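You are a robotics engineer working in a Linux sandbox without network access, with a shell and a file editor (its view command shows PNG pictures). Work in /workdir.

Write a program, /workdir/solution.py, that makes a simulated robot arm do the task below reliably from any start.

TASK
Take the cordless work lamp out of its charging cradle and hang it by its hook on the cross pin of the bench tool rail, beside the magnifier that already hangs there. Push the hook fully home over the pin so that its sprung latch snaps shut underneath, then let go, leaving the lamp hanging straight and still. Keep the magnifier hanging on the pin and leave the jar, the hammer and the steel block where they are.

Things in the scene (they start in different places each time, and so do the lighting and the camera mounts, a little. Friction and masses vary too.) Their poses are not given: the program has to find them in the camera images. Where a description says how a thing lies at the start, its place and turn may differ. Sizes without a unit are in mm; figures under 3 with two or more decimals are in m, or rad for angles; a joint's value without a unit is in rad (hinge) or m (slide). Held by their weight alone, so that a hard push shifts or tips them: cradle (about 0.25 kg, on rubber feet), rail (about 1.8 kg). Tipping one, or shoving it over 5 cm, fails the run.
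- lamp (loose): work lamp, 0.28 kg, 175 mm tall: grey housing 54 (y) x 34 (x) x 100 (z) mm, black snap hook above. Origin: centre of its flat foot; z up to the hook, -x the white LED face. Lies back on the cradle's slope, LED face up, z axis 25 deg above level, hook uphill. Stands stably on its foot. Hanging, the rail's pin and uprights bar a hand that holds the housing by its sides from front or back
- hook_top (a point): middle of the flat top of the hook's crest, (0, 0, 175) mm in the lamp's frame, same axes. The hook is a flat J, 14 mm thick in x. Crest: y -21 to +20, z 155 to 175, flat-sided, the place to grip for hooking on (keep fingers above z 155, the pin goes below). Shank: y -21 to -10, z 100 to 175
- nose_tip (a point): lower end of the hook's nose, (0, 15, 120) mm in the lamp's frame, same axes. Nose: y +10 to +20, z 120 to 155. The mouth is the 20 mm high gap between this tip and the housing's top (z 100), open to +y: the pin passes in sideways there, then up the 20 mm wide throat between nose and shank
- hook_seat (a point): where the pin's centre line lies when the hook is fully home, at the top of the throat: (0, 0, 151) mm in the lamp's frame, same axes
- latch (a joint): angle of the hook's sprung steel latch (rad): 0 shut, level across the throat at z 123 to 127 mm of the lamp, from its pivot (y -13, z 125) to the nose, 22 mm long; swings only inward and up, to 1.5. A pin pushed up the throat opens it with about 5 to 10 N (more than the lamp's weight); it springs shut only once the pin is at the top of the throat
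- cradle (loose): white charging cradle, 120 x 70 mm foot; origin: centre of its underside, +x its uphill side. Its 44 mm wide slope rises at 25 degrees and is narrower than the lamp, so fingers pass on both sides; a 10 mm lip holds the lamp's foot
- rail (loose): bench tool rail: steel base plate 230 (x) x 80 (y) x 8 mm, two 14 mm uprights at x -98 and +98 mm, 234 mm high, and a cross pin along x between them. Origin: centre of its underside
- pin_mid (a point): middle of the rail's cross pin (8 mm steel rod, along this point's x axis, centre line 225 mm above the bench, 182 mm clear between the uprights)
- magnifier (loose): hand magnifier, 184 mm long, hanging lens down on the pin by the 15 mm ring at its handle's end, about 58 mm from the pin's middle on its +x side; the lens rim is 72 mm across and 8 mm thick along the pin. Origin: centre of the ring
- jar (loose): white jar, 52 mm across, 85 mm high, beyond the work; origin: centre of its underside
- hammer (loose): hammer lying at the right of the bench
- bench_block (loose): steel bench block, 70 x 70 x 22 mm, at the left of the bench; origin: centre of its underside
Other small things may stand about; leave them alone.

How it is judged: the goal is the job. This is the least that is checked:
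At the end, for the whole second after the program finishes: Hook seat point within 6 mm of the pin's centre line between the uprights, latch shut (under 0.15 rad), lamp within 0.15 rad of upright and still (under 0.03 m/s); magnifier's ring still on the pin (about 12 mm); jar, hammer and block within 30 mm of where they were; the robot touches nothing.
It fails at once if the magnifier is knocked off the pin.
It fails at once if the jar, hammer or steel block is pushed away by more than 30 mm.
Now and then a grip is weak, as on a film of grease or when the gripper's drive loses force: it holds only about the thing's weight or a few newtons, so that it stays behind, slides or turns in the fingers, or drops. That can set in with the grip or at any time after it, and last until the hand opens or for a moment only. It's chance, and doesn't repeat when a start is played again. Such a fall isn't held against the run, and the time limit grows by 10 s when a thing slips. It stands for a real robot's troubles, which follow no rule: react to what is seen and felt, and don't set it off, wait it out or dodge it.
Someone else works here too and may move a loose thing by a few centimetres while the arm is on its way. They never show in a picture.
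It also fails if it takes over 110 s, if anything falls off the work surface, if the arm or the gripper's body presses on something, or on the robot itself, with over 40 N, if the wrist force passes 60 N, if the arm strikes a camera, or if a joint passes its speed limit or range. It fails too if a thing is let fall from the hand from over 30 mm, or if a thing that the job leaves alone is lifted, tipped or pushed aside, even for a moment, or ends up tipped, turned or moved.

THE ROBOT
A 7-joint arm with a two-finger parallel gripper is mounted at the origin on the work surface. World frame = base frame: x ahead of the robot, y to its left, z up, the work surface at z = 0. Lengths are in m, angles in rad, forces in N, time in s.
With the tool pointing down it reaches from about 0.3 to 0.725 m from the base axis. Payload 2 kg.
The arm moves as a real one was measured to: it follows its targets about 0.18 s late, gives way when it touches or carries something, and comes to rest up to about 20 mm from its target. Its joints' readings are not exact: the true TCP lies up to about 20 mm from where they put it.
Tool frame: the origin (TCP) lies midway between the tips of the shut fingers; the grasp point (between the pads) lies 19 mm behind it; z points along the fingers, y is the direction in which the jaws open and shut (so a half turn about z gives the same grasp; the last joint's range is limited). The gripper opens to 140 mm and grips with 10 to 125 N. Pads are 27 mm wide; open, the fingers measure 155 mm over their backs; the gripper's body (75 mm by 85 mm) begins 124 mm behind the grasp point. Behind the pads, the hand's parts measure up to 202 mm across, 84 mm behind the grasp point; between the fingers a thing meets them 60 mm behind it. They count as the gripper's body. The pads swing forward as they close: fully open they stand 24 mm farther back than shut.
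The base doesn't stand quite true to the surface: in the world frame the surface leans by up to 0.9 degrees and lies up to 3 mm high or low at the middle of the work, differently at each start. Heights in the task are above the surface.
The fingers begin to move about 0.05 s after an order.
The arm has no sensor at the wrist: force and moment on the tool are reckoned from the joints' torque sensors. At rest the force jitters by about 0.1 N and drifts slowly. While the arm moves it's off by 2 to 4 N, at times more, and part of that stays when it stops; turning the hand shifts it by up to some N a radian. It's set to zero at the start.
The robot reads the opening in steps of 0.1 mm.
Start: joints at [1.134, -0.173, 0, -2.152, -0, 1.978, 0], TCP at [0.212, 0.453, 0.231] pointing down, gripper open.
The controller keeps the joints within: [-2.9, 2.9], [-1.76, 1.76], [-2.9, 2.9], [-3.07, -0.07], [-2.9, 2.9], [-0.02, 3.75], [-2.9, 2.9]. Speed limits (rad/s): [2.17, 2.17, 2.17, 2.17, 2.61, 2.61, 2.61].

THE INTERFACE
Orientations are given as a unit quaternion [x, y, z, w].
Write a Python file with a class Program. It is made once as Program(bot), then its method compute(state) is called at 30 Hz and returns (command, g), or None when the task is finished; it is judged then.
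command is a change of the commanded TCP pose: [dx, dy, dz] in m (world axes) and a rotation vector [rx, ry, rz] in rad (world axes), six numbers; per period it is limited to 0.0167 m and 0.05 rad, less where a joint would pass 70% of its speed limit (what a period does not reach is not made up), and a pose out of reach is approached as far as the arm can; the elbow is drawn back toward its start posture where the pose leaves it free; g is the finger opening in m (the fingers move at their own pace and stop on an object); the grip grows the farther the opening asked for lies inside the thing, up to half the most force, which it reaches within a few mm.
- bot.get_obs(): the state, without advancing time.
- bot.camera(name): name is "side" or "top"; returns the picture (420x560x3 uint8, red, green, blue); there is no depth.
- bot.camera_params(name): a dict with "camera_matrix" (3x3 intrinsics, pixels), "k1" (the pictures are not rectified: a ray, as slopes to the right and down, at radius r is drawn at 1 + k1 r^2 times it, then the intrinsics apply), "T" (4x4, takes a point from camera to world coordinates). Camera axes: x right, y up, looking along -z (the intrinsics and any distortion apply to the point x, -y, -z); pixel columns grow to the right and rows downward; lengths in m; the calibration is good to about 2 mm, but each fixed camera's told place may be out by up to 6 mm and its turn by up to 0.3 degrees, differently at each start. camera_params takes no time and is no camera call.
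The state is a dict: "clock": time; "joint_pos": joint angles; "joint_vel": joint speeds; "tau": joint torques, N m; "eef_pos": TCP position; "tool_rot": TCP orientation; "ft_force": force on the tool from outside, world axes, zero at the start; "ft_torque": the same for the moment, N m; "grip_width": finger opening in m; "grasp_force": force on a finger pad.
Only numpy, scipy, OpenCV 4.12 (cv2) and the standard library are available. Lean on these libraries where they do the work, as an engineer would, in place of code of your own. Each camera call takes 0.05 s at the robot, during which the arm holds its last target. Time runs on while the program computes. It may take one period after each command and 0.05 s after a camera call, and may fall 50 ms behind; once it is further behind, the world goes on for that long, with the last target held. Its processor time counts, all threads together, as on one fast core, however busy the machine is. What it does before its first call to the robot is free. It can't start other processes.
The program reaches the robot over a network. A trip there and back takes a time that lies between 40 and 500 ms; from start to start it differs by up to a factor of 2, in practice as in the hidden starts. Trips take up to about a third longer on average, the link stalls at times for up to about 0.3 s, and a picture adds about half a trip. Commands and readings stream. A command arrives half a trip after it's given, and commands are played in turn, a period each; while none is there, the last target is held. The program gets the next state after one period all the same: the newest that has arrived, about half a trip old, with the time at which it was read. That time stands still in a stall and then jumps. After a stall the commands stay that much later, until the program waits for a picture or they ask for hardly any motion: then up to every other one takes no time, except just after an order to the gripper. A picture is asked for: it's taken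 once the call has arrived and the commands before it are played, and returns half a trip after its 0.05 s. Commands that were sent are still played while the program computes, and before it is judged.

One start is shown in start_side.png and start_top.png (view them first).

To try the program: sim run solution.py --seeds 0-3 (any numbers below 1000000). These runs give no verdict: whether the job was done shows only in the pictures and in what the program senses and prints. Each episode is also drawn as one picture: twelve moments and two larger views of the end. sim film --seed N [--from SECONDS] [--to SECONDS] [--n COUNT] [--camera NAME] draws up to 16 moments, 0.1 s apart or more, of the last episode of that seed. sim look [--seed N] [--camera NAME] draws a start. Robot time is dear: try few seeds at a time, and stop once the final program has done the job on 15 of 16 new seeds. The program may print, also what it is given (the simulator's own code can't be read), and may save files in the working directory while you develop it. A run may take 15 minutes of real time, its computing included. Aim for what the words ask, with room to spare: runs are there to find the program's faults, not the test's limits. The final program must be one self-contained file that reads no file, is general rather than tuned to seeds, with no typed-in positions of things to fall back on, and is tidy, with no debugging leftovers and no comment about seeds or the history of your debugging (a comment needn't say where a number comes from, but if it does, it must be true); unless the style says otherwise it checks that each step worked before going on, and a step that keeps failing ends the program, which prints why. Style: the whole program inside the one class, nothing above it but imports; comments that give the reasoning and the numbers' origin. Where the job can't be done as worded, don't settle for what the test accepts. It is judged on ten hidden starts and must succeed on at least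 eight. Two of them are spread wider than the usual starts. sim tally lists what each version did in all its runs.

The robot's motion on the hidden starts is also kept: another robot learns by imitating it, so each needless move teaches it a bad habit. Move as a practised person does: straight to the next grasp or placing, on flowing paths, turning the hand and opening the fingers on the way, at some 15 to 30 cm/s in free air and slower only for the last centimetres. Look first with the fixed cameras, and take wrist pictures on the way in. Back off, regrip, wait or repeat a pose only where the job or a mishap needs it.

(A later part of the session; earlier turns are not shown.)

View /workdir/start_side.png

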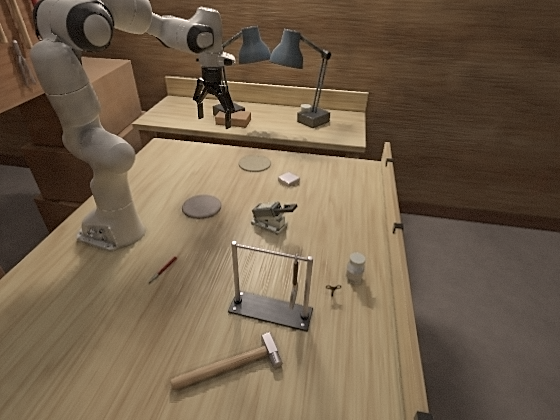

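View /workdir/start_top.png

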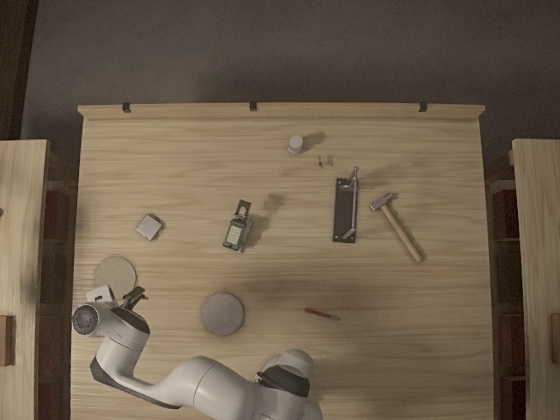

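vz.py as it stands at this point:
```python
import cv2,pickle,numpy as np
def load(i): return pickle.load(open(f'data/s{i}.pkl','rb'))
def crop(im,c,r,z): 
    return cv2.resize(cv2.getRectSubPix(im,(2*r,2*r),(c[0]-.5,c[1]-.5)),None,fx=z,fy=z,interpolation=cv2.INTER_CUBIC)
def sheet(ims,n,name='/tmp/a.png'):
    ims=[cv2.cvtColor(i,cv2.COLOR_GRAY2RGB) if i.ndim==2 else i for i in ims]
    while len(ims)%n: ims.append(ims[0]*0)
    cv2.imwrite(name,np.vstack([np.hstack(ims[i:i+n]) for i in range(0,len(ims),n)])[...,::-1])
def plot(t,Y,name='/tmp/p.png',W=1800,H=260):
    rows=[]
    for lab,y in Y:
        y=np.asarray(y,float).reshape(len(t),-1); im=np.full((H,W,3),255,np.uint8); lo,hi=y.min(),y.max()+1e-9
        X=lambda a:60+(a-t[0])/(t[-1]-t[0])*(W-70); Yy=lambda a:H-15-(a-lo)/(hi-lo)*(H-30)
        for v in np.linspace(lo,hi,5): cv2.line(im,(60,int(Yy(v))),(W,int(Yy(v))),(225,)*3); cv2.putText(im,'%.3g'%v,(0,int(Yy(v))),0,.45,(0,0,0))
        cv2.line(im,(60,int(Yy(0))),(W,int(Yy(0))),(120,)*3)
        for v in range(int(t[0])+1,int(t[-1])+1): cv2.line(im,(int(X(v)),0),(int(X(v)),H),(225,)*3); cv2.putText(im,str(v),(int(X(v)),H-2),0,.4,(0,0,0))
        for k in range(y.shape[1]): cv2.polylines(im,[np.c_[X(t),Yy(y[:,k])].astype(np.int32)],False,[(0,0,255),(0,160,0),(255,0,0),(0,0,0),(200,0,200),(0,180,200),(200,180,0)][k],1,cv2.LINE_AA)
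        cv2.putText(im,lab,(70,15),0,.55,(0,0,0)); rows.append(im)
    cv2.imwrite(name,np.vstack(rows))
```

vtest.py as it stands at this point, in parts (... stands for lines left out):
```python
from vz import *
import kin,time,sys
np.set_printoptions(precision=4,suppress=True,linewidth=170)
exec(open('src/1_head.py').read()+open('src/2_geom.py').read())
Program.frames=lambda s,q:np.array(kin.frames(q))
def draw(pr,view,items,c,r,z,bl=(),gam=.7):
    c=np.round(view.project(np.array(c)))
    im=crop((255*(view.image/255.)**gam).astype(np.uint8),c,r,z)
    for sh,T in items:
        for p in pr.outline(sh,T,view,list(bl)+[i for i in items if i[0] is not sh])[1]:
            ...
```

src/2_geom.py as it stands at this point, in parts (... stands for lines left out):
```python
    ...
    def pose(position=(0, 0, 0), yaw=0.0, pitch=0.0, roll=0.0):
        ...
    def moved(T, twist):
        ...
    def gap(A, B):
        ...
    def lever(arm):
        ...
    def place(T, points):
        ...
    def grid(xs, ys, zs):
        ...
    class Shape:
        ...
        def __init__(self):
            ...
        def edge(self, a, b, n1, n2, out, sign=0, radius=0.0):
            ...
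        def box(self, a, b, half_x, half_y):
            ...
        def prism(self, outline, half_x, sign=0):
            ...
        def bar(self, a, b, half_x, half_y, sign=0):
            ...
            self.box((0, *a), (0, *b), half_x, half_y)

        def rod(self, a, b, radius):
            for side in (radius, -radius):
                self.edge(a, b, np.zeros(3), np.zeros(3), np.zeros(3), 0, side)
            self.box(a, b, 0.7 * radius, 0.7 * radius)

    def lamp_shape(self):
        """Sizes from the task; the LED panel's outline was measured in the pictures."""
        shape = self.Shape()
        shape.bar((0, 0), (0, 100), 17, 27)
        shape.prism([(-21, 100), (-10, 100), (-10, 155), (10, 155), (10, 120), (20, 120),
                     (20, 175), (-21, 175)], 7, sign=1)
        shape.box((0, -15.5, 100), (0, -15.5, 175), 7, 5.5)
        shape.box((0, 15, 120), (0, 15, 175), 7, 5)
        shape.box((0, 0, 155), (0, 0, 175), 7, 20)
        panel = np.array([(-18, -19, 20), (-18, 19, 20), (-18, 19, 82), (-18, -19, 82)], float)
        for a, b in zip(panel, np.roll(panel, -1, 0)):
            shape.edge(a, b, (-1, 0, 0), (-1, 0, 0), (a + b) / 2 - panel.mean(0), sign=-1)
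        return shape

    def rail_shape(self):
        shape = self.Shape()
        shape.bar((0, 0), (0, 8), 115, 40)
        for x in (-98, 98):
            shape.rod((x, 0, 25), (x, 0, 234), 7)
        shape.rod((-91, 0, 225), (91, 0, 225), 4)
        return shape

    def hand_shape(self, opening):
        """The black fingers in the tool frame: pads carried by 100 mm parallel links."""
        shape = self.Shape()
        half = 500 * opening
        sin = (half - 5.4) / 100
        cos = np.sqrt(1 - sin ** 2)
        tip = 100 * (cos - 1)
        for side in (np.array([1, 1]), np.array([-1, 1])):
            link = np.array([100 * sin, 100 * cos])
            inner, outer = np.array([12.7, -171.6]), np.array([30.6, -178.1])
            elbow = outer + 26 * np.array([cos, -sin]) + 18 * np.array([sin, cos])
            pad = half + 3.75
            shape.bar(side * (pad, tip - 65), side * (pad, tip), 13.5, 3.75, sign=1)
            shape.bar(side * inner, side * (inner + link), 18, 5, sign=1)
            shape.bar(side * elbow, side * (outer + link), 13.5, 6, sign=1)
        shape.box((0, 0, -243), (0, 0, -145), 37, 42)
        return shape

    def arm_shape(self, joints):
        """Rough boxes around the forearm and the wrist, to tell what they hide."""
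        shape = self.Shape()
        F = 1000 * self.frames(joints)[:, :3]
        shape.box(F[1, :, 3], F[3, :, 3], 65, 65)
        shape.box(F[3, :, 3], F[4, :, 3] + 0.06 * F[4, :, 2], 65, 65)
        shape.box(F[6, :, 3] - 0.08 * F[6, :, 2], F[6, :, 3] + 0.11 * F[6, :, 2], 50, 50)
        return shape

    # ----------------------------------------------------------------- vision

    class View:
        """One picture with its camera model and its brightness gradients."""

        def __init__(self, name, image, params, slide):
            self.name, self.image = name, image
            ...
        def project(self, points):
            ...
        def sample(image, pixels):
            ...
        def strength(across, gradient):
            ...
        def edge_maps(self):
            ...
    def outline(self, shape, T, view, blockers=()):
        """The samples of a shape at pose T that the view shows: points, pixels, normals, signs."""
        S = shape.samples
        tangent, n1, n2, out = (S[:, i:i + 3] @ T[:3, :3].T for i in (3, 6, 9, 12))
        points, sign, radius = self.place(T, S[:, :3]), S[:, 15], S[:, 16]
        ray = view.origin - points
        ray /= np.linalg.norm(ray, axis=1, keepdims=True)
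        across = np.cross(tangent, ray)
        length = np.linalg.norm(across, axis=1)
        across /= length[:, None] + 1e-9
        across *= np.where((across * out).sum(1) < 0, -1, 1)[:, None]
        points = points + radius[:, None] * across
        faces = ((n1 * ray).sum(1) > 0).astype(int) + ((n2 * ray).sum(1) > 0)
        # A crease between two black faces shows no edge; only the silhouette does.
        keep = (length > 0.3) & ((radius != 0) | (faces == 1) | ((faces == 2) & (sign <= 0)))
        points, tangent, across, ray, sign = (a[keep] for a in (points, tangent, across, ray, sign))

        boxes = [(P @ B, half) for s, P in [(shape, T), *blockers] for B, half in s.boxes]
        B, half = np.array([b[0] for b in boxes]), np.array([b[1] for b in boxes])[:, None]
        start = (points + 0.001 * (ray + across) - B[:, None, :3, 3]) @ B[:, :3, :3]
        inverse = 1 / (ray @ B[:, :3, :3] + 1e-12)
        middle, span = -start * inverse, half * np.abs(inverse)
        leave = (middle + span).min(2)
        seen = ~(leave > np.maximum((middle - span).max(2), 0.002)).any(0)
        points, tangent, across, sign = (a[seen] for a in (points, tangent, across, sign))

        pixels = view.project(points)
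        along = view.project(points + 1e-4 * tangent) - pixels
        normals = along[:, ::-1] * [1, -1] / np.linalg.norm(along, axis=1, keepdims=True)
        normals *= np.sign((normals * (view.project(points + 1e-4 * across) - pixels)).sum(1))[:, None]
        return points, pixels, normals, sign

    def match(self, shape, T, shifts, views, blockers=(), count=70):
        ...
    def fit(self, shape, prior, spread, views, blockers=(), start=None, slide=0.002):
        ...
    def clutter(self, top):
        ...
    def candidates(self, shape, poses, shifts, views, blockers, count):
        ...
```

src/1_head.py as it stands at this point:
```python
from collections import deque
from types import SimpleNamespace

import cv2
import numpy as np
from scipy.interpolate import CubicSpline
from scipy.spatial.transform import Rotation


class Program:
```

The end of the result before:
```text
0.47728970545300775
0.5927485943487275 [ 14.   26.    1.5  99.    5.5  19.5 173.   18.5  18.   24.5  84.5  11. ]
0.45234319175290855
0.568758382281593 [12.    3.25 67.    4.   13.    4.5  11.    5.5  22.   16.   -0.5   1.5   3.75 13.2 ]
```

```bash
cd /workdir; python3 - <<'E'
s=open('src/2_geom.py').read()
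a=s.index('    def lamp_shape');b=s.index('    # ----------------------------------------------------------------- vision')
s=s[:a]+'''    def lamp_shape(self):
        """The task's sizes, trimmed for the rounded edges; trim and LED panel fitted to pictures."""
        shape = self.Shape()
        shape.bar((0, 1.5), (0, 99), 14, 26)
        shape.prism([(-20, 100), (-11, 100), (-11, 155), (11, 155), (11, 120), (19, 120),
                     (19, 173), (-20, 173)], 5.5, sign=1)
        shape.box((0, -15.5, 100), (0, -15.5, 173), 5.5, 4.5)
        shape.box((0, 15, 120), (0, 15, 173), 5.5, 4)
        shape.box((0, 0, 155), (0, 0, 173), 5.5, 19)
        panel = np.array([(-18.5, y, z) for y, z in ((-18, 24), (18, 24), (18, 84), (-18, 84))])
        for a, b in zip(panel, np.roll(panel, -1, 0)):
            shape.edge(a, b, (-1, 0, 0), (-1, 0, 0), (a + b) / 2 - panel.mean(0), sign=-1)
        return shape

    def rail_shape(self):
        shape = self.Shape()
        shape.bar((0, 0), (0, 8), 115, 40)
        for x in (-98, 98):
            shape.rod((x, 0, 25), (x, 0, 234), 7)
        shape.rod((-91, 0, 225), (91, 0, 225), 4)
        return shape

    def hand_shape(self, opening):
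        """The black fingers in the tool frame: pads on 100 mm parallel links, fitted to pictures."""
        shape = self.Shape()
        half = 500 * opening
        sin = (half - 5.4) / 100
        cos = np.sqrt(1 - sin ** 2)
        tip, pad = 100 * (cos - 1), half + 3.75
        link = 100 * np.array([sin, cos])
        inner, outer = np.array([13.2, -167.6]), np.array([30.6, -174.1])
        elbow = outer + 22 * np.array([cos, -sin]) + 16 * np.array([sin, cos])
        for side in (np.array([1, 1]), np.array([-1, 1])):
            shape.bar(side * (pad, tip - 67), side * (pad, tip), 12, 3.25, sign=1)
            shape.bar(side * inner, side * (inner + link), 13, 4.5, sign=1)
            shape.bar(side * elbow, side * (outer + link + (-0.5, 1.5)), 11, 5.5, sign=1)
        shape.box((0, 0, -243), (0, 0, -155), 32, 37)
        return shape

    def arm_shape(self, joints):
        """Rough boxes around the arm's links, to tell what they hide."""
        shape = self.Shape()
        F = self.frames(joints)[:, :3]
        at, axis = 1000 * F[:, :, 3], F[:, :, 2]
        shape.box(at[1], at[3], 60, 60)
        shape.box(at[3], at[4] + 60 * axis[5], 55, 55)
        shape.box(at[5] - 50 * axis[5], at[5] + 120 * axis[5], 50, 50)
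        shape.box(at[6] - 80 * axis[6], at[6] + 107 * axis[6], 45, 45)
        return shape

'''+s[b:]
s=s.replace('''        points, tangent, across, ray, sign = (a[keep]''','''        # From the side the pin has a lit top and a dark belly, which would pass for its edges.
        keep &= (view.name == "top") | (radius == 0) | (np.abs(tangent[:, 2]) > 0.5)
        points, tangent, across, ray, sign = (a[keep]''')
open('src/2_geom.py','w').write(s)
E
OMP_NUM_THREADS=1 python3 vtest.py
cat > src/1b_init.py <<'E'
    """Hangs the work lamp on the rail's pin.

    The hook is gripped across its two narrow ends, with the hand leaning in the hook's own
    upright plane. The fingers then stay clear of mouth and throat, so one grip serves from the
    cradle to the pin, and the leaning hand leaves the top camera a view of the work. Only when no
    such grip is in reach at both ends (as after a drop) is the lamp first stood on its foot.

    The mouth and the throat leave 6 mm either side of the pin, while the joint readings and the
    cameras are each out by more. So the hand is found in the same pictures as the lamp and the
    rail, and short moves are made from there. Poses of things are in the frame the cameras give.
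    """

    class Mishap(Exception):
        """A step did not work; the scene has to be looked at again."""

    class GiveUp(Exception):
        """The job cannot be carried on."""

    PERIOD = 1 / 30
    FAST, SLOW = 0.28, 0.07             # m/s in free air and on the last centimetres

    # Points on the lamp's z axis, and the pin's height on the rail, from the task.
    MOUTH, LATCH, SEAT, PIN = 0.110, 0.119, 0.151, 0.225
    CREST, WAIST = 0.157, 0.060         # where hook and housing are gripped
    STANDOFF = 0.072                    # hook beside the pin: the housing clears the 72 mm lens
    WEIGHT = 0.28 * 9.81
    PUSH = 16.0                         # N; the latch takes up to 10

    # The arm's links (a, d, alpha); they reproduce the TCP that the robot reports.
    LINKS = ((0, 0.333, 0), (0, 0, -np.pi / 2), (0, 0.316, np.pi / 2), (0.0825, 0, np.pi / 2),
             (-0.0825, 0.384, -np.pi / 2), (0, 0, np.pi / 2), (0.088, 0, np.pi / 2), (0, 0.35, 0))
    LOW = np.array([-2.9, -1.76, -2.9, -3.07, -2.9, -0.02, -2.9])
    HIGH = np.array([2.9, 1.76, 2.9, -0.07, 2.9, 3.75, 2.9])
    TOP_SPEED = np.array([2.17, 2.17, 2.17, 2.17, 2.61, 2.61, 2.61])

    # How the arm falls short of its target, fitted to logged moves: springs in the joints and at
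    # the flange (243 mm behind the TCP) work against dry friction and a steady torque.
    JOINT_SPRING = np.diag([40.0, 30, 50, 25, 35, 25, 10])
    FLANGE_SPRING = np.diag([370.0, 370, 370, 14, 14, 14])
    FRICTION = np.array([1.07, 1.22, 1.0, 0.97, 0.87, 0.99, 0.48])
    STEADY = np.array([-0.25, -0.8, 0.7, 0.61, 0.15, -0.07, -0.04])

    def __init__(self, bot):
        self.lamp_model, self.rail_model = self.lamp_shape(), self.rail_shape()
        self.bot = bot
        self.state = bot.get_obs()
        self.cameras = {name: bot.camera_params(name) for name in ("side", "top")}
        self.slide = 0.0                # correction of the top camera's x to agree with the side
        self.bench = 0.0                # height of the bench as the cameras see it
        self.rail = self.lamp = self.free = None
        self.hang_at = 0.0              # place along the pin
        self.grip = None                # the lamp's pose in the tool frame while it is held
        self.held_width = 0.0

        # Offset of the hand as seen from the hand as read: 7 joint offsets, then a shift and a
        # turn of the cameras' frame.
        self.errors = np.zeros(13)
        self.errors_spread = np.diag([0.008] * 7 + [0.007] * 3 + [0.005] * 3) ** 2

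        self.posture = np.array(self.state["joint_pos"])
        self.joints = self.posture.copy()
        self.goal = self.reading()      # where the readings should be
        self.target = self.reading()    # what the controller has been told
        self.trim = np.zeros(6)
        self.trim_axes = np.ones(6)
        self.sliding = np.zeros(7)
        self.payload = self.press = 0.0
        self.history = deque(maxlen=36)
        self.opening = 0.14
        self.steps = self.job()

    def compute(self, state):
        self.state = state
        try:
            next(self.steps)
        except StopIteration:
            return None
        except self.GiveUp as reason:
            print("Giving up:", reason)
            return None
        return self.servo(), self.opening

E
cat > src/3_find.py <<'E'
    # ---------------------------------------------------------- finding things

    def look(self, *names):
        """Take pictures with the arm at rest."""
        views = [self.View(n, self.bot.camera(n), self.cameras[n], self.slide * (n == "top"))
                 for n in names]
        self.state = self.bot.get_obs()
        self.joints = self.solve(np.array(self.state["joint_pos"]), self.goal, 0)
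        return views

    def blockers(self, *left_out):
        """Everything known that may hide something else."""
        things = {"arm": (self.arm_shape(self.state["joint_pos"]), np.eye(4)),
                  "hand": (self.hand_shape(self.state["grip_width"]), self.hand()),
                  "rail": (self.rail_model, self.rail),
                  "lamp": (self.lamp_model,
                           self.lamp if self.grip is None else self.hand() @ self.grip)}
        return [t for name, t in things.items() if name not in left_out and t[1] is not None]

    def find_rail(self, side, top):
        """Search the whole bench. The rail also ties the two cameras together."""
        points, busy = self.clutter(top)
        spots = points[cv2.erode(busy, np.ones((3, 3))) > 0]
        spots = spots[np.hypot(spots[:, 0], spots[:, 1]) < 0.85]
        centre = spots.mean(0)
        poses = [self.pose(centre, yaw) for yaw in np.radians(np.arange(-88, 90, 4))]
        steps = np.arange(-0.027, 0.028, 0.003)
        shifts = self.grid(steps, [0], steps)
        fits = []
        for T in self.candidates(self.rail_model, poses, spots - centre, [top], (), 3):
            T = self.fit(self.rail_model, T, np.diag([10, 10, 3, 5, 5, 100]) ** 2 / 1e6, [top]).pose
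            shift = shifts[self.match(self.rail_model, T, shifts, [side]).argmax()]
            prior = self.pose(T[:3, 3] + shift, np.arctan2(T[1, 0], T[0, 0]))
            top.origin[0] += shift[0]
            fits.append(self.fit(self.rail_model, prior, np.diag([10, 10, 10, 9, 9, 100]) ** 2 / 1e6,
                                 [side, top], slide=0.01))
            top.origin[0] -= shift[0]
            fits[-1].slide += shift[0]
        best = max(fits, key=lambda f: f.score)
        if best.score < 0.35:
            raise self.Mishap("the rail is not to be seen")
        top.origin[0] += best.slide
        self.slide += best.slide
        self.rail, self.bench = best.pose, best.pose[2, 3]

    def follow_up(self, shape, T, views, blockers, pivot):
        """Find a thing again that may have been slid over the bench. Returns its fit."""
        def refit(start, across, turn):
            spread = np.diag([across, across, 0.0007, 0.002, 0.002, turn]) ** 2
            return self.fit(shape, start, spread, views, blockers)

        stayed = refit(T, 0.001, 0.005)
        steps = np.arange(-0.068, 0.069, 0.004)
        centre = self.pose(self.place(T, pivot))
        poses = [centre @ self.pose(yaw=yaw) @ np.linalg.inv(centre) @ T
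                 for yaw in np.radians(np.arange(-24, 25, 4))]
        starts = self.candidates(shape, poses, self.grid(steps, steps, [0]), views, blockers, 2)
        slid = max((refit(start, 0.005, 0.05) for start in starts), key=lambda f: f.score)
        return slid if slid.score > stayed.score + 0.05 else stayed

    def check_rail(self, views):
        fit = self.follow_up(self.rail_model, self.rail, views, self.blockers("rail"), (0, 0, 0))
        if fit.score > 0.3:
            self.rail = fit.pose

    def choose_place_on_pin(self, side):
        """The middle of the pin, unless the magnifier's dark handle hangs too close to it."""
        xs = np.arange(-0.08, 0.081, 0.002)
        points = self.grid(xs, [0], np.linspace(0.15, 0.2, 12)).reshape(len(xs), -1, 3)
        shade = np.median(side.sample(side.grey, side.project(self.place(self.rail, points))), axis=1)
        handle = xs[shade.argmin()]
        self.hang_at = np.sign(handle) * min(0.0, abs(handle) - 0.052)

    def find_lamp(self, views, rests):
        """Search the bench for the lamp resting in one of the given ways. Returns the best fit.

        A way of resting is (pitch, roll about the lamp's axis, height of the housing's middle).
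        """
        points, busy = self.clutter(views[-1])
        spots = points[busy > 0]
        spots = spots[np.hypot(spots[:, 0], spots[:, 1]) < 0.85]
        centre, blockers, fits = spots.mean(0), self.blockers("lamp"), []
        for pitch, roll, height, yaws in rests:
            rest = self.pose(pitch=pitch) @ self.pose((0, 0, -0.05), roll)
            poses = [self.pose(centre + (0, 0, height), yaw) @ rest for yaw in yaws]
            for T in self.candidates(self.lamp_model, poses, spots - centre, views, (), 3):
                spread = np.diag([10, 10, 6, 25, 25, 100]) ** 2 / 1e6
                fits.append(self.fit(self.lamp_model, T, spread, views, blockers))
        return max(fits, key=lambda f: f.score * min(1, f.seen / 120))

    def error_map(self, joints):
        """How the 13 errors show as a twist of the hand."""
        T, J = self.jacobian(joints)
        return np.hstack([J, self.lever(T[:3, 3] - (0.5, 0, 0))])

    def reading(self):
        T = self.pose(self.state["eef_pos"])
        T[:3, :3] = Rotation.from_quat(self.state["tool_rot"]).as_matrix()
        return T

    def hand(self):
        """The hand's pose as the cameras would see it."""
        return self.moved(self.reading(), self.error_map(self.state["joint_pos"]) @ self.errors)

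    def find_hand(self, views):
        """Fit the fingers and update the errors as a Kalman filter does. Returns the fit."""
        A = self.error_map(self.state["joint_pos"])
        spread = A @ self.errors_spread @ A.T + np.diag([0.001] * 3 + [0.004] * 3) ** 2
        shape, prior = self.hand_shape(self.state["grip_width"]), self.hand()
        blockers = self.blockers("hand")
        steps = np.arange(-0.027, 0.028, 0.003)
        shifts = self.grid(steps, steps, steps)
        distance = (shifts @ np.linalg.inv(spread[:3, :3] + 4e-6 * np.eye(3)) * shifts).sum(1)
        shifts, distance = shifts[distance < 14], distance[distance < 14]
        scores = self.match(shape, prior, shifts, views, blockers) - 0.004 * distance
        start = self.moved(prior, [*shifts[scores.argmax()], 0, 0, 0])
        fit = self.fit(shape, prior, spread, views, blockers, start)
        if fit.score > 0.25:
            gain = self.errors_spread @ A.T @ np.linalg.inv(spread)
            self.errors += gain @ self.gap(prior, fit.pose)
            self.errors_spread -= gain @ (spread - fit.spread) @ gain.T
        return fit

    def find_held_lamp(self, views):
        """Measure the grip. Between the pads the lamp can only slide and turn in their plane."""
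        hand = self.find_hand(views)
        blockers = self.blockers("lamp")
        pads = hand.pose @ self.pose((0, 0, -0.02))
        in_pads = self.pose((0, 0, 0.02)) @ self.grip
        steps = np.arange(-0.021, 0.022, 0.003)
        shifts = self.grid(steps, [0], steps) @ pads[:3, :3].T
        poses = [pads @ self.pose(pitch=turn) @ in_pads for turn in np.radians(np.arange(-72, 73, 4))]
        axes = np.kron(np.eye(2), pads[:3, :3])
        play = axes @ np.diag([5, 0.6, 5, 4, 60, 6]) ** 2 @ axes.T / 1e6
        fits = []
        for T in self.candidates(self.lamp_model, poses, shifts, views, blockers, 3):
            A, B = (self.lever(T[:3, 3] - P[:3, 3]) for P in (hand.pose, pads))
            fits.append(self.fit(self.lamp_model, T, A @ hand.spread @ A.T + B @ play @ B.T,
                                 views, blockers))
        fit = max(fits, key=lambda f: f.score)
        if fit.score > 0.25:
            self.grip = np.linalg.inv(self.hand()) @ fit.pose
        return fit.score > 0.25

E
cat > src/4_move.py <<'E'
    # ------------------------------------------------------------- the arm

    def frames(self, joints):
        """The frames of the seven joints and of the tool."""
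        T, frames = np.eye(4), []
        for (a, d, alpha), angle in zip(self.LINKS, [*joints, 0.0]):
            c, s, ca, sa = np.cos(angle), np.sin(angle), np.cos(alpha), np.sin(alpha)
            T = T @ np.array([[c, -s, 0, a], [s * ca, c * ca, -sa, -d * sa],
                              [s * sa, c * sa, ca, d * ca], [0, 0, 0, 1]])
            frames.append(T)
        return np.array(frames)

    def jacobian(self, joints):
        F = self.frames(joints)
        axes = F[:7, :3, 2]
        return F[7], np.hstack([np.cross(axes, F[7, :3, 3] - F[:7, :3, 3]), axes]).T

    def solve(self, joints, T, seconds):
        """The joints the controller will choose for a nearby pose T after so many seconds.

        In logged moves it drew joints 2 to 6 toward the start posture at 0.63 per second.
        """
        pull = 0.63 * seconds * (self.posture - joints) * [0, 1, 1, 1, 1, 1, 0]
        for _ in range(2):
            now, J = self.jacobian(joints)
            inverse = J.T @ np.linalg.inv(J @ J.T + 1e-5 * np.eye(6))
            joints = joints + inverse @ (self.gap(now, T) - J @ pull) + pull
            pull = np.zeros(7)
        return joints

    def servo(self):
        """The command that brings the readings to the goal.

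        The target leads the goal by the spring travel that friction, the lamp's weight and the
        wanted push will take. What is left is trimmed out slowly from the readings.
        """
        joints = self.solve(self.joints, self.goal, self.PERIOD)
        self.sliding = np.clip(self.sliding + np.clip((joints - self.joints) / 0.002, -0.3, 0.3), -1, 1)
        self.joints = joints
        T, J = self.jacobian(joints)
        flange = self.lever(-0.243 * T[:3, 2]) @ J
        spring = self.JOINT_SPRING + flange.T @ self.FLANGE_SPRING @ flange
        carried = self.WEIGHT * (self.grip is not None)
        self.payload += np.clip(carried - self.payload, -0.3, 0.3)
        torque = self.FRICTION * self.sliding + self.STEADY + J[2] * (self.payload - self.press)

        # The readings are late by a time that varies, so they are compared with the nearest of
        # the recent goals, and only in slow motion, where lateness hardly shows across the path.
        self.history.appendleft((self.goal, self.trim))
        places = np.array([goal[:3, 3] for goal, _ in self.history])
        if len(places) > 20 and np.linalg.norm(places[4] - places[20]) < 0.05:
            lags = np.arange(6, len(places))
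            miss = np.linalg.norm(places[lags] - self.state["eef_pos"], axis=1)
            goal, trim = self.history[lags[np.argmin(miss + 2e-5 * np.abs(lags - 16))]]
            needed = trim + self.gap(self.reading(), goal)
            self.trim = self.trim + 0.06 * self.trim_axes * np.clip(needed - self.trim, -0.01, 0.01)

        lead = J @ np.linalg.solve(spring, torque) + self.trim
        command = self.gap(self.target, self.moved(self.goal, lead))
        command /= max(1, np.linalg.norm(command[:3]) / 0.016, np.linalg.norm(command[3:]) / 0.048)
        self.target = self.moved(self.target, command)
        return command

    # ---------------------------------------------------------------- paths

    def spheres(self, T, grip):
        """Centres and radii of spheres that cover the hand at pose T and the lamp it holds."""
        balls = [(0, y, z, r) for side in (1, -1)
                 for y, z, r in ((side * 0.035, -0.015, 0.022), (side * 0.045, -0.06, 0.025),
                                 (side * 0.06, -0.11, 0.028))]
        balls += [(0, 0, -0.17, 0.05), (0, 0, -0.24, 0.05), (0, 0, -0.31, 0.06), (0, 0, -0.39, 0.06)]
        if grip is not None:
            balls += [(*self.place(grip, (0, 0, z)), 0.03) for z in (0.02, 0.05, 0.085, 0.14)]
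        balls = np.array(balls)
        return self.place(T, balls[:, :3]), balls[:, 3]

    def rise_needed(self, T, grip, margin):
        """How far pose T has to rise to pass the rail with a margin."""
        centres, radii = self.spheres(T, grip)
        local = self.place(np.linalg.inv(self.rail), centres)
        beside = np.linalg.norm(np.maximum(np.abs(local[:, :2]) - (0.105, 0.007), 0), axis=1)
        rise = 0.237 + radii + margin - local[:, 2]
        return np.max(rise * (beside < radii + margin), initial=0)

    def crossing(self, A, B, grip=None):
        """Legs from A to B in free air: straight, or bowed upward as far as the rail demands."""
        shares = np.linspace(0, 1, 25)
        twist = self.gap(A, B)
        poses = [self.moved(A, share * twist) for share in shares]
        rise = np.array([self.rise_needed(T, grip, 0.035) for T in poses])
        rise = np.maximum(rise - max(rise[0], rise[-1]), 0)
        if not rise.any():
            return [(B, self.FAST)]
        hull = cv2.convexHull(np.column_stack([shares, rise]).astype(np.float32), returnPoints=False)
        corners = [i for i in sorted(hull.ravel()) if rise[i] > 0] + [len(poses) - 1]
        return [(self.pose((0, 0, rise[i])) @ poses[i], self.FAST) for i in corners]

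    def route(self, legs, joints=None):
        """Walk the joints along legs of (pose as seen, speed). None if out of reach.

        Otherwise: poses as read, their times, the last joints and the least room to a joint limit.
        """
        T = self.goal if joints is None else self.frames(joints)[7]
        joints = self.joints if joints is None else joints
        poses, times, room = [T], [0.0], np.inf
        seen = self.moved(T, self.error_map(joints) @ self.errors)
        for end, speed in legs:
            twist = self.gap(seen, end)
            length, angle = np.linalg.norm(twist[:3]), np.linalg.norm(twist[3:])
            count = int(max(length / 0.035, angle / 0.14)) + 1
            seconds = max(length / speed, angle / min(1.1, 5 * speed), 1e-3) / count
            for i in range(1, count + 1):
                T = self.moved(seen, twist * i / count)
                after = self.solve(joints, T, seconds)
                T = self.moved(T, -self.error_map(after) @ self.errors)
                after = self.solve(after, T, 0)
                # A nearly straight elbow (joint 4 above -0.75) makes the joints race.
                room = min(room, (after - self.LOW).min(), (self.HIGH - after).min(), -0.75 - after[3])
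                if room < 0 or np.abs(after - joints).max() > 0.7:
                    return None
                poses.append(T)
                times.append(times[-1] + max(seconds, (np.abs(after - joints) / self.TOP_SPEED).max() / 0.5))
                joints = after
            seen = end
        return SimpleNamespace(poses=poses, times=np.array(times), joints=joints, room=room)

    def travel(self, legs, blend=0.55, watch=None):
        """Follow the legs as one flowing move: corners, start and stop are rounded over `blend` s."""
        route = self.route(legs)
        if route is None:
            raise self.Mishap("the way is out of reach")
        steps = np.array([self.gap(A, B) for A, B in zip(route.poses, route.poses[1:])])
        total = np.vstack([np.zeros(6), np.cumsum(steps, axis=0)])
        ticks = np.arange(0, route.times[-1] + self.PERIOD, self.PERIOD)
        steps = np.diff([np.interp(ticks, route.times, column) for column in total.T], axis=1)
        window = np.hanning(round(blend / self.PERIOD) + 2)[1:-1]
        steps = np.array([np.convolve(row, window / window.sum()) for row in steps]).T
        path = list(accumulate(steps, self.moved, initial=self.goal))[1:]
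        # Turns do not add up exactly; the small rest is spread over the move.
        rest = self.gap(path[-1], route.poses[-1])
        for i, T in enumerate(path):
            self.goal = self.moved(T, rest * (i + 1) / len(path))
            yield
            self.check_grip()
            if watch is not None and watch():
                return

    def pause(self, seconds, until=None):
        """Hold the goal for a time, or until a condition holds. Returns whether it did."""
        for _ in range(round(seconds / self.PERIOD)):
            if until is not None and until():
                return True
            yield
            self.check_grip()
        return False

    def miss(self):
        return self.goal[:3, 3] - self.state["eef_pos"]

    def speed(self):
        return np.linalg.norm(self.jacobian(self.state["joint_pos"])[1][:3] @ self.state["joint_vel"])

    def check_grip(self):
        if self.grip is not None and self.state["grip_width"] < self.held_width - 0.012:
            self.lamp, self.grip = self.hand() @ self.grip, None
            raise self.Mishap("the lamp slipped out of the fingers")

E
sed -i 's/^from types import/from itertools import accumulate\nfrom types import/; /CubicSpline/d' src/1_head.py
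cat > src/5_job.py <<'E'
    # ------------------------------------------------------------- planning

    def grasp(self, height, lean, turn, reach, flip):
        """A tool pose in the lamp's frame.

        The fingers reach `reach` past the point at `height` on the lamp's axis, leaning by `lean`
        from that axis toward the direction `turn` (0: the hand is on the LED side).
        """
        return (self.pose((0, 0, height), turn, -lean) @ self.pose(roll=np.pi)
                @ self.pose((0, 0, reach), flip))

    def on_pin(self, height, aside, facing):
        """The upright lamp with the pin at `height` on it and `aside` out in front of its mouth."""
        return (self.rail @ self.pose((self.hang_at, 0, self.PIN), facing)
                @ self.pose((0, -aside, -height)))

    def hovering(self, T, distance=0.06):
        return T @ self.pose((0, 0, -distance))

    def lift_legs(self, lamp, grip):
        """Straight up out of the cradle, the hook leading so that the lamp begins to stand up."""
        T = lamp @ np.linalg.inv(grip)
        return [(self.moved(T, [0, 0, 0.02, 0, 0, 0]), 0.12),
                (self.moved(T, [0, 0, 0.1, *(0.35 * np.cross(lamp[:3, 2], (0, 0, 1)))]), 0.22)]

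    def carry_legs(self, T, grip, facing):
        """From T to the place beside the pin; over the rail if the mouth needs its other side."""
        hold = np.linalg.inv(grip)
        beside = self.on_pin(self.MOUTH, self.STANDOFF, facing) @ hold
        if self.place(np.linalg.inv(self.on_pin(0, 0, facing)), T[:3, 3])[1] < -0.05:
            return self.crossing(T, beside, grip)
        above = self.on_pin(-0.01, self.STANDOFF + 0.025, facing) @ hold
        return self.crossing(T, above, grip) + [(beside, 0.22)]

    def hook_legs(self, grip, facing):
        return [(self.on_pin(height, 0, facing) @ np.linalg.inv(grip), self.SLOW)
                for height in (self.MOUTH, self.SEAT)]

    def facing(self, grip):
        """Which way round to hang the lamp so that the hand points away from the robot."""
        tool = self.on_pin(0, 0, 0) @ np.linalg.inv(grip)
        return 0.0 if tool[:2, 2] @ self.rail[:2, 3] > 0 else np.pi

    def plan(self, grasps, onward):
        """The first of the grasps that is well within reach all the way, else the best in reach.

        `onward` gives the legs that follow a grasp, or None if there are none.
        """
        best, most = None, 0.0
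        for grasp in grasps:
            T = self.lamp @ grasp
            if T[2, 2] > -0.4 or self.rise_needed(T, None, 0.0) > 0:
                continue
            route = self.route(self.crossing(self.hand(), self.hovering(T)) + [(T, self.SLOW)])
            legs = route and onward(np.linalg.inv(grasp), route.joints)
            after = legs and self.route(legs, route.joints)
            if after and min(route.room, after.room) > most:
                best, most = grasp, min(route.room, after.room)
                if most > 0.15:
                    break
        return best

    def flips(self, grasp):
        """Of the two equal grasps, first the one that needs less turning of the last joint."""
        pair = [grasp, grasp @ self.pose(yaw=np.pi)]
        return sorted(pair, key=lambda g: -(self.lamp @ g)[:2, 0] @ self.lamp[:2, 3])

    def plan_hook_grasp(self):
        """A lean near 45 degrees shares the lamp's 65 degree turn well between the two ends."""
        def onward(grip, _):
            legs, facing = self.lift_legs(self.lamp, grip), self.facing(grip)
            return legs + self.carry_legs(legs[-1][0], grip, facing) + self.hook_legs(grip, facing)

        if self.place(self.lamp, (0, 0, self.CREST))[2] < self.bench + 0.05:
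            return None
        turns = sorted((0, np.pi), key=lambda t: -np.cos(t) * self.lamp[:2, 0] @ self.lamp[:2, 3])
        return self.plan((g for turn in turns for lean in np.radians([45, 50, 40, 55, 35, 60, 30, 65, 25])
                          for g in self.flips(self.grasp(self.CREST, lean, turn, 0.023, 0))[:1]), onward)

    # --------------------------------------------------------------- the steps

    def take(self, grasp, width):
        """Go to the lamp, look once more from just short of it, and grip it."""
        self.opening = width + 0.044
        for _ in range(3):
            expected = self.lamp @ grasp
            yield from self.travel(self.crossing(self.hand(), self.hovering(expected)))
            yield from self.pause(0.2)
            views = self.look("side")
            self.find_hand(views)
            self.check_rail(views)
            fit = self.follow_up(self.lamp_model, self.lamp, views, self.blockers("lamp"), (0, 0, 0.05))
            if fit.score < 0.25:
                raise self.Mishap("the lamp is no longer where it was")
            self.lamp = fit.pose
            T = self.lamp @ grasp
            if np.linalg.norm(T[:3, 3] - expected[:3, 3]) < 0.06:
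                break
        yield from self.travel([(self.hovering(T, 0.04), 0.14), (T, 0.09)], 0.4)
        yield from self.pause(1.2, lambda: np.linalg.norm(self.miss()) < 0.005)
        if np.linalg.norm(self.miss()) > 0.012:
            raise self.Mishap("the fingers are blocked on the way to the lamp")
        self.opening = width - 0.022
        yield from self.pause(2.0, lambda: self.state["grasp_force"] > 25
                              or self.state["grip_width"] < width - 0.012)
        if abs(self.state["grip_width"] - width) > 0.006 or self.state["grasp_force"] < 25:
            raise self.Mishap("the grip on the lamp is not firm")
        self.grip, self.held_width = np.linalg.inv(self.hand()) @ self.lamp, width

    def thread(self, facing):
        """From beside the pin, bring the pin through the mouth to under the throat."""
        for _ in range(4):
            yield from self.pause(0.3)
            views = self.look("top", "side")
            self.check_rail(views)
            if not self.find_held_lamp(views):
                continue
            hold = np.linalg.inv(self.grip)
            beside = self.on_pin(self.MOUTH, self.STANDOFF, facing) @ hold
            change = self.gap(self.hand(), beside)
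            if np.linalg.norm(change[:3]) < 0.03 and np.linalg.norm(change[3:]) < 0.2:
                yield from self.travel([(self.on_pin(self.MOUTH, 0.048, facing) @ hold, self.SLOW),
                                        (self.on_pin(self.MOUTH, 0, facing) @ hold, 0.055)], 0.35)
                if (yield from self.pause(1.2, lambda: np.linalg.norm(self.miss()) < 0.004)):
                    return
                print("The pin caught at the mouth; backing out.")
            yield from self.travel([(beside, 0.12)])
        raise self.Mishap("the pin does not go into the mouth")

    def push_home(self, facing):
        """Press the hook down until it stops at the depth of the seat."""
        home = self.on_pin(self.SEAT, 0, facing) @ np.linalg.inv(self.grip)
        depth = self.route([(home, self.SLOW)]).poses[-1][2, 3]
        force = self.state["ft_force"][2]

        def lean_on():
            left = self.goal[2, 3] - depth
            if left < self.SEAT - self.LATCH:
                self.press = min(self.PUSH, self.press + 0.35)
            return self.state["eef_pos"][2] < depth - 0.008

        self.trim_axes = np.zeros(6)
        yield from self.travel([(home, 0.06)], 0.3, lean_on)
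        yield from self.pause(2.5, lambda: lean_on() or (
            self.press == self.PUSH and self.state["ft_force"][2] - force > 12 and self.speed() < 0.005))
        return abs(self.state["eef_pos"][2] - depth) < 0.005

    def let_go(self):
        """Ease off the push, so that the arm does not jump, open the fingers and draw back."""
        self.goal = self.moved(self.goal, [*-self.miss(), 0, 0, 0])
        self.lamp, self.grip = self.hand() @ self.grip, None
        while self.press > 0:
            self.press = max(0.0, self.press - 1.2)
            yield
        yield from self.pause(0.15)
        self.opening = self.held_width + 0.035
        yield from self.pause(2.0, lambda: self.state["grip_width"] > self.held_width + 0.008)
        self.history.clear()
        self.trim_axes = np.ones(6)
        away = self.moved(self.hovering(self.hand(), 0.04), [0, 0, 0.045, 0, 0, 0])
        yield from self.travel([(away, 0.18)], 0.4)

    def job(self):
        side, top = views = self.look("side", "top")
        self.find_rail(side, top)
        self.choose_place_on_pin(side)
        self.lamp = self.find_lamp(views, [(np.radians(65), 0, 0.063, np.radians(np.arange(-88, 90, 8)))]).pose
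        self.find_hand(views)
        try:
            grasp = self.plan_hook_grasp()
            if grasp is None:
                raise self.GiveUp("no plan")
            yield from self.take(grasp, 0.041)
            legs, facing = self.lift_legs(self.lamp, self.grip), self.facing(self.grip)
            yield from self.travel(legs + self.carry_legs(legs[-1][0], self.grip, facing))
            yield from self.thread(facing)
            print((yield from self.push_home(facing)))
            yield from self.let_go()
        except self.Mishap as m:
            print(m)
        self.look("top", "side")
E
cat > src/dev.py <<'E'


import pickle, os, time, traceback
_P = Program
class Program(_P):
    def __init__(s, bot):
        s.L=[]; s.pics=[]; s.ev=[]
        np.set_printoptions(precision=1,suppress=True,linewidth=200)
        super().__init__(bot)
    def say(s,*a): print('%.1f'%s.state['clock'],*a)
    def look(s,*n):
        v=super().look(*n)
        s.pics.append(dict(img={x.name:x.image for x in v},state=s.state,items=[],before=dict(rail=s.rail,lamp=s.lamp,grip=s.grip,errors=s.errors.copy(),errors_spread=s.errors_spread.copy(),slide=s.slide,bench=s.bench)))
        s.say('look',n,'miss',s.miss()*1e3,'v %.1f'%(s.speed()*1e3)); return v
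    def e(s,T): return np.r_[T[:3,3]*1e3,Rotation.from_matrix(T[:3,:3]).as_euler('ZYX',True)]
    def find_hand(s,v):
        h=s.hand(); f=super().find_hand(v); s.say(' hand %.2f n%d'%(f.score,f.seen),'innov',s.gap(h,f.pose)*1e3,'tot',s.gap(s.reading(),f.pose)*1e3); s.pics[-1]['items'].append(('hand',f.pose)); return f
    def follow_up(s,sh,T,*a,**k):
        f=super().follow_up(sh,T,*a,**k); n='rail' if sh is s.rail_model else 'lamp'; s.say(' ',n,'%.2f'%f.score,s.gap(T,f.pose)*1e3); s.pics[-1]['items'].append((n,f.pose)); return f
    def find_rail(s,*a):
        super().find_rail(*a); s.say(' rail',s.e(s.rail)); s.pics[-1]['items'].append(('rail',s.rail))
    def find_lamp(s,*a,**k):
        f=super().find_lamp(*a,**k); s.say(' lamp %.2f n%d'%(f.score,f.seen),s.e(f.pose),'hang_at',s.hang_at); s.pics[-1]['items'].append(('lamp',f.pose)); return f
    def find_held_lamp(s,v):
        g=s.grip; r=super().find_held_lamp(v); d=s.pose((0,0,-.157))@np.linalg.inv(g)@s.grip@s.pose((0,0,.157))
        s.say(' held',r,'change',s.e(d)); s.pics[-1]['items'].append(('lamp',s.hand()@s.grip)); return r
    def plan(s,*a,**k):
        t=time.process_time(); g=super().plan(*a,**k); s.say('plan',None if g is None else 'lean %.0f h %.3f'%(np.degrees(np.arccos(-g[2,2])),g[2,3]),'%.2fs'%(time.process_time()-t)); return g
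    def rel(s): return s.e(s.pose((0,0,-.225))@np.linalg.inv(s.rail)@s.hand()@s.grip@s.pose((0,0,.151)))
    def push_home(s,*a):
        s.say('push from',s.rel()); r=yield from super().push_home(*a); s.say('pushed',r,s.rel(),s.state['ft_force']); return r
    def compute(s,st):
        try: r=super().compute(st)
        except Exception: print(traceback.format_exc()); r=None
        s.L.append(dict(st=s.state,goal=s.goal,target=s.target,trim=s.trim,press=s.press,g=s.opening,rel=None if s.grip is None else s.rel()))
        if r is None:
            k=int(abs(s.cameras['side']['T'][0,3])*1e6)
            pickle.dump((s.L,s.pics,s.cameras,s.slide),open('data/run_%d.pkl'%k,'wb')); print('log',k)
        return r
E
cat > build.sh <<'E'
cd /workdir; cat src/1_head.py src/1b_init.py src/2_geom.py src/3_find.py src/4_move.py src/5_job.py > solution.py; cat solution.py src/dev.py > dev.py
E
sh build.sh; cat > offline.py <<'E'
from vz import *
import dev,numpy as np
class Bot:
    def __init__(s,d): s.d=d
    def get_obs(s): return s.d['obs']
    def camera(s,n): return s.d[n][0]
    def camera_params(s,n): return s.d[n+'_p']
for i in range(14):
    print('seed',i);b=Bot(load(i));p=dev.Program(b);p.compute(b.get_obs())
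E
OMP_NUM_THREADS=1 python3 offline.py | grep -v look
```

```text
0 1045 rail [0.5199 0.2692 0.0033] [9.  0.2 0.1] 0.77 sl -0.0024 lamp [ 0.4797 -0.1645  0.0373] [ 8.3  0.  -0.3] 0.68 sl 0.0005 t 0.28 0.22
1 1017 rail [ 0.5517 -0.075  -0.013 ] [-3.6  0.4  0.1] 0.70 sl 0.0011 lamp [0.3873 0.2146 0.047 ] [37.4  0.4  0.2] 0.67 sl -0.0015 t 0.18 0.22
2 1175 rail [0.572  0.3252 0.0047] [-18.   -0.4  -0.1] 0.67 sl 0.0055 lamp [ 0.4998 -0.2433  0.0365] [-16.4   0.1   0.2] 0.66 sl -0.0013 t 0.22 0.23
3 842 rail [ 0.4321 -0.2166 -0.001 ] [-14.2  -0.8  -0.1] 0.69 sl 0.0084 lamp [0.3726 0.2065 0.0395] [31.8 -0.1 -0. ] 0.61 sl -0.0011 t 0.16 0.18
4 955 rail [ 0.4839  0.3142 -0.002 ] [-13.1   0.3  -0.3] 0.67 sl -0.0004 lamp [ 0.5364 -0.1149  0.0422] [-2.4  0.4 -0.1] 0.55 sl 0.0011 t 0.18 0.20
5 940 rail [ 0.5325 -0.1242 -0.0012] [-18.3  -0.1   0.5] 0.74 sl -0.0002 lamp [0.4061 0.1302 0.0456] [-6.9  0.1  0.1] 0.62 sl -0.0016 t 0.16 0.18
6 783 rail [0.561  0.2361 0.0079] [-7.   0.3 -0.1] 0.63 sl 0.0034 lamp [ 0.4382 -0.2696  0.0448] [ 8.9 -0.1 -0.2] 0.58 sl -0.0009 t 0.14 0.16
7 1115 rail [ 0.5769 -0.2616  0.0015] [13.1 -0.4  0.5] 0.65 sl -0.0030 lamp [0.4154 0.1673 0.0447] [-34.3  -0.1   0.2] 0.54 sl -0.0007 t 0.19 0.23
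8 1093 rail [ 0.5276  0.1975 -0.0048] [-5.3  0.3 -0.1] 0.73 sl 0.0001 lamp [ 0.3752 -0.2038  0.0453] [-14.4   0.2   0.1] 0.57 sl -0.0005 t 0.18 0.22
9 1087 rail [ 0.5172 -0.2048  0.0003] [16.7  0.6 -0.5] 0.73 sl -0.0086 lamp [0.4231 0.1726 0.0407] [-12.9   0.6  -0.1] 0.54 sl -0.0021 t 0.19 0.22
10 953 rail [0.4783 0.1112 0.0066] [13.7  0.4  0.5] 0.69 sl 0.0054 lamp [ 0.4456 -0.1497  0.0397] [-3.7  0.4 -0. ] 0.63 sl -0.0003 t 0.16 0.18
11 931 rail [ 0.4916  0.1705 -0.003 ] [-14.7  -0.2  -0.1] 0.63 sl 0.0072 lamp [ 0.393  -0.3105  0.0417] [-10.9   0.4  -0.2] 0.48 sl -0.0005 t 0.16 0.18
12 1110 rail [ 0.4131 -0.1139 -0.0092] [-15.3  -0.1   0.4] 0.63 sl -0.0074 lamp [0.5079 0.2945 0.0455] [-21.9  -0.3   0.2] 0.57 sl -0.0006 t 0.17 0.22
13 953 rail [ 0.5581 -0.2942 -0.007 ] [-19.9   0.5   0.1] 0.65 sl -0.0115 lamp [0.4627 0.3154 0.0485] [-3.4  0.7  0.1] 0.60 sl -0.0009 t 0.16 0.20
seed 0
0.6  rail [519.9 269.1   3.3   9.    0.1   0.1]
0.6  lamp 0.68 n332 [ 479.7 -164.6   40.8    7.1   65.1   -1.2] hang_at 0.0
0.6  hand 0.60 n157 innov [-11.1  -6.9  -1.7 -10.1   8.3  14.6] tot [-11.1  -6.9  -1.7 -10.1   8.3  14.6]
0.6 plan lean 45 h 0.141 0.03s
seed 1
0.8  rail [551.8 -75.  -13.   -3.6   0.3   0.1]
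0.8  lamp 0.67 n330 [387.2 214.4  34.3  38.3  65.7   0.8] hang_at 0.0
0.8  hand 0.61 n156 innov [ -8.9  -6.9  -3.  -10.7   5.6  12.5] tot [ -8.9  -6.9  -3.  -10.7   5.6  12.5]
0.8 plan lean 45 h 0.141 0.03s
seed 2
0.7  rail [571.9 325.3   4.7 -18.   -0.4  -0.1]
0.7  lamp 0.66 n327 [ 499.8 -243.3   41.4  -15.5   65.2    1. ] hang_at 0.0
0.7  hand 0.60 n157 innov [-2.2 -4.  -1.4 -8.7  4.2  8.6] tot [-2.2 -4.  -1.4 -8.7  4.2  8.6]
0.7 plan lean 55 h 0.144 0.09s
seed 3
0.7  rail [ 431.9 -216.6   -1.   -14.2   -0.7   -0.1]
0.7  lamp 0.61 n315 [372.5 206.7  38.5  31.4  64.8  -0.2] hang_at 0.0
0.7  hand 0.57 n157 innov [ -4.4  -5.6  -7.1 -13.4   6.1   7. ] tot [ -4.4  -5.6  -7.1 -13.4   6.1   7. ]
0.7 plan lean 35 h 0.138 0.27s
seed 4
0.9  rail [483.9 314.2  -2.  -13.1   0.2  -0.3]
0.9  lamp 0.56 n327 [ 536.2 -115.3   40.6   -3.1   65.6   -0.9] hang_at 0.0
0.9  hand 0.50 n156 innov [-11.5  -6.9  -2.6  -9.8   6.6  13.5] tot [-11.5  -6.9  -2.6  -9.8   6.6  13.5]
0.9 plan lean 55 h 0.144 0.08s
seed 5
0.6  rail [ 532.4 -124.2   -1.1  -18.3   -0.1    0.5]
0.6  lamp 0.62 n333 [406.2 130.3  44.6  -5.9  65.1   0.9] hang_at 0.0
0.6  hand 0.62 n156 innov [-12.5  -7.    1.2  -7.2   6.2  17.4] tot [-12.5  -7.    1.2  -7.2   6.2  17.4]
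0.6 plan lean 45 h 0.141 0.04s
seed 6
0.9  rail [561.  236.2   7.9  -7.    0.2  -0.1]
0.9  lamp 0.59 n348 [ 438.2 -269.6   52.6    7.8   64.8   -1.1] hang_at 0.0
0.9  hand 0.55 n156 innov [-6.2 -3.4 -1.8 -9.4  5.4  6.6] tot [-6.2 -3.4 -1.8 -9.4  5.4  6.6]
0.9 plan lean 45 h 0.141 0.03s
seed 7
0.7  rail [ 576.9 -261.6    1.5   13.1   -0.3    0.4]
0.7  lamp 0.54 n339 [415.4 167.3  46.4 -33.1  65.    1.2] hang_at 0.0
0.7  hand 0.53 n158 innov [-14.7  -5.9  -1.2  -8.6   4.1  12.6] tot [-14.7  -5.9  -1.2  -8.6   4.1  12.6]
0.7 plan lean 45 h 0.141 0.04s
seed 8
0.6  rail [527.7 197.5  -4.8  -5.3   0.3  -0.1]
0.6  lamp 0.57 n343 [ 375.1 -203.7   40.6  -13.8   65.3    0.6] hang_at 0.0
0.6  hand 0.56 n153 innov [-10.7  -8.   -4.8 -12.8   5.5  11.2] tot [-10.7  -8.   -4.8 -12.8   5.5  11.2]
0.6 plan lean 45 h 0.141 0.03s
seed 9
0.8  rail [ 517.2 -204.6    0.1   16.7    0.5   -0.4]
0.8  lamp 0.54 n338 [423.1 172.9  41.4 -13.8  65.9  -0.7] hang_at -0.001999999999999884
0.8  hand 0.55 n156 innov [-14.2  -6.7  -0.3  -8.7   5.8  16.2] tot [-14.2  -6.7  -0.3  -8.7   5.8  16.2]
0.8 plan lean 45 h 0.141 0.03s
seed 10
0.7  rail [478.4 111.1   6.6  13.7   0.4   0.4]
0.7  lamp 0.63 n331 [ 445.5 -149.7   46.6   -3.8   65.5   -0. ] hang_at 0.0
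0.7  hand 0.54 n155 innov [-8.8 -3.8  3.8 -5.5  2.9 12.3] tot [-8.8 -3.8  3.8 -5.5  2.9 12.3]
0.7 plan lean 45 h 0.141 0.21s
seed 11
0.9  rail [491.6 170.5  -3.1 -14.7  -0.2  -0.1]
0.9  lamp 0.48 n344 [ 392.9 -310.7   39.   -11.5   65.6   -0.7] hang_at 0.0
0.9  hand 0.51 n156 innov [-12.1  -6.3   0.8  -7.3   5.6  16.7] tot [-12.1  -6.3   0.8  -7.3   5.6  16.7]
0.9 plan lean 45 h 0.141 0.04s
seed 12
0.8  rail [ 413.  -113.9   -9.2  -15.3   -0.1    0.4]
0.8  lamp 0.57 n341 [508.  294.6  36.1 -20.8  64.6   1.2] hang_at 0.0
0.8  hand 0.48 n153 innov [-15.   -7.5  -1.8  -7.6   4.7  11.4] tot [-15.   -7.5  -1.8  -7.6   4.7  11.4]
0.8 plan None 0.18s
Giving up: no plan
log 710672
seed 13
0.8  rail [ 558.2 -294.3   -7.   -19.9    0.5    0.1]
0.8  lamp 0.60 n339 [462.4 314.8  42.1  -2.3  66.1   0.6] hang_at 0.0
0.8  hand 0.56 n156 innov [-10.8  -4.4   2.3  -7.3   4.7  14.2] tot [-10.8  -4.4   2.3  -7.3   4.7  14.2]
0.8 plan lean 55 h 0.144 0.16s
```

```bash
cd /workdir; sim run dev.py --seeds 0-1
```

```text
seed 0: ran (18.5 s, 1.42 s of it while the program computed)
  peaks (forces smoothed over 0.04 s; joint_speed as a share of its limit): {'wrist_N': 19.27, 'joint_speed': 0.54}
  printed:
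    0.6 look ('side', 'top') miss [-0.  0.  0.] v 3.0
    0.6  rail [519.9 269.1   3.3   9.    0.1   0.1]
    0.6  lamp 0.68 n332 [ 479.7 -164.6   40.8    7.1   65.1   -1.2] hang_at 0.0
    0.6  hand 0.60 n157 innov [-11.1  -6.9  -1.7 -10.1   8.3  14.6] tot [-11.1  -6.9  -1.7 -10.1   8.3  14.6]
    0.6 plan lean 45 h 0.141 0.04s
    5.3 look ('side',) miss [-3.  -2.2  1.6] v 23.4
    5.3  hand 0.61 n128 innov [-1.5  3.2 -5.4 11.  23.2  6.6] tot [-7.6  5.5 -7.7 19.5 35.6 17.7]
    5.3   rail 0.76 [ 0.1  0.   0.  -0.1  0.  -0. ]
    5.3   lamp 0.60 [-0.1 -0.1 -0.1 -0.  -0.   0. ]
    10.7 look ('top', 'side') miss [ 6.3  1.1 -3.3] v 2.5
    10.7   rail 0.73 [-0.   0.2  0.   0.2  0.2 -0. ]
    10.7  hand 0.45 n286 innov [-2.2  3.1 -4.1  2.  -2.5 -1.4] tot [-10.1   1.3 -13.7  -6.9  29.1  12.5]
    10.7  held True change [-1.1 -0.7 -2.6 -0.1  1.1 -0.2]
    12.8 push from [-0.8 -3.3 41.7 -0.3 -0.1 -0.4]
    14.6 pushed True [ 4.6  1.2 -4.4  0.7  0.2  1. ] [-2.  -3.3 14.8]
    True
    17.1 look ('top', 'side') miss [-0.2 -0.4 -1.9] v 2.8
    log 701506
seed 1: ran (22.02 s, 1.72 s of it while the program computed)
  peaks (forces smoothed over 0.04 s; joint_speed as a share of its limit): {'wrist_N': 15.85, 'joint_speed': 0.47}
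  printed:
    0.8 look ('side', 'top') miss [-0. -0. -0.] v 2.1
    0.8  rail [551.8 -75.  -13.   -3.6   0.3   0.1]
    0.8  lamp 0.67 n330 [387.2 214.4  34.3  38.3  65.7   0.8] hang_at 0.0
    0.8  hand 0.61 n156 innov [ -8.9  -6.9  -3.  -10.7   5.6  12.5] tot [ -8.9  -6.9  -3.  -10.7   5.6  12.5]
    0.8 plan lean 45 h 0.141 0.04s
    4.2 look ('side',) miss [-1.2 -3.7  2.5] v 18.5
    4.2  hand 0.54 n151 innov [ 0.7 -4.7 -1.6  1.8 17.   1. ] tot [-8.6 -7.4 -4.1 -1.5 29.1 11.3]
    4.2   rail 0.65 [-0.  -0.2  0.1 -0.   0.5  0.7]
    4.2   lamp 0.60 [ 0.1 -0.3 -0.2 -0.1  0.2 -1.1]
    11.2 look ('top', 'side') miss [3.3 2.6 1.3] v 1.6
    11.2   rail 0.67 [ 0.1  0.3  0.  -0.1  0.5 -0.6]
    11.2  hand 0.51 n300 innov [ -5.6  16.5 -11.3   7.2  -0.9   1.7] tot [ -7.7  13.  -18.2   7.   22.8  14.6]
    11.2  held True change [-15.1  -0.3  -9.3  -0.2   1.3  -0.2]
    13.7 look ('top', 'side') miss [ 1.   1.5 -0.9] v 0.8
    13.7   rail 0.68 [-0.   0.1 -0.   0.   0.3 -0.1]
    13.7  hand 0.55 n308 innov [-0.4  0.2  0.2  2.6 -4.3 -4.1] tot [ -6.8  13.  -17.8   8.9  20.2  12. ]
    13.7  held True change [-0.5 -0.4  1.4 -0.  -0.6 -0.2]
    15.9 push from [ 2.2 -2.3 41.  -0.1 -0.4 -0.1]
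    17.7 pushed True [-0.3  1.9 -1.7  0.3 -0.2 -0.1] [-4.4  1.9  8.6]
    True
    20.6 look ('top', 'side') miss [ 2.6  0.2 -7.2] v 3.6
    log 728131
seed 0 drawn, picture: /workdir/pics/film_20_0.png
seed 1 drawn, picture: /workdir/pics/film_20_1.png
2 run
```

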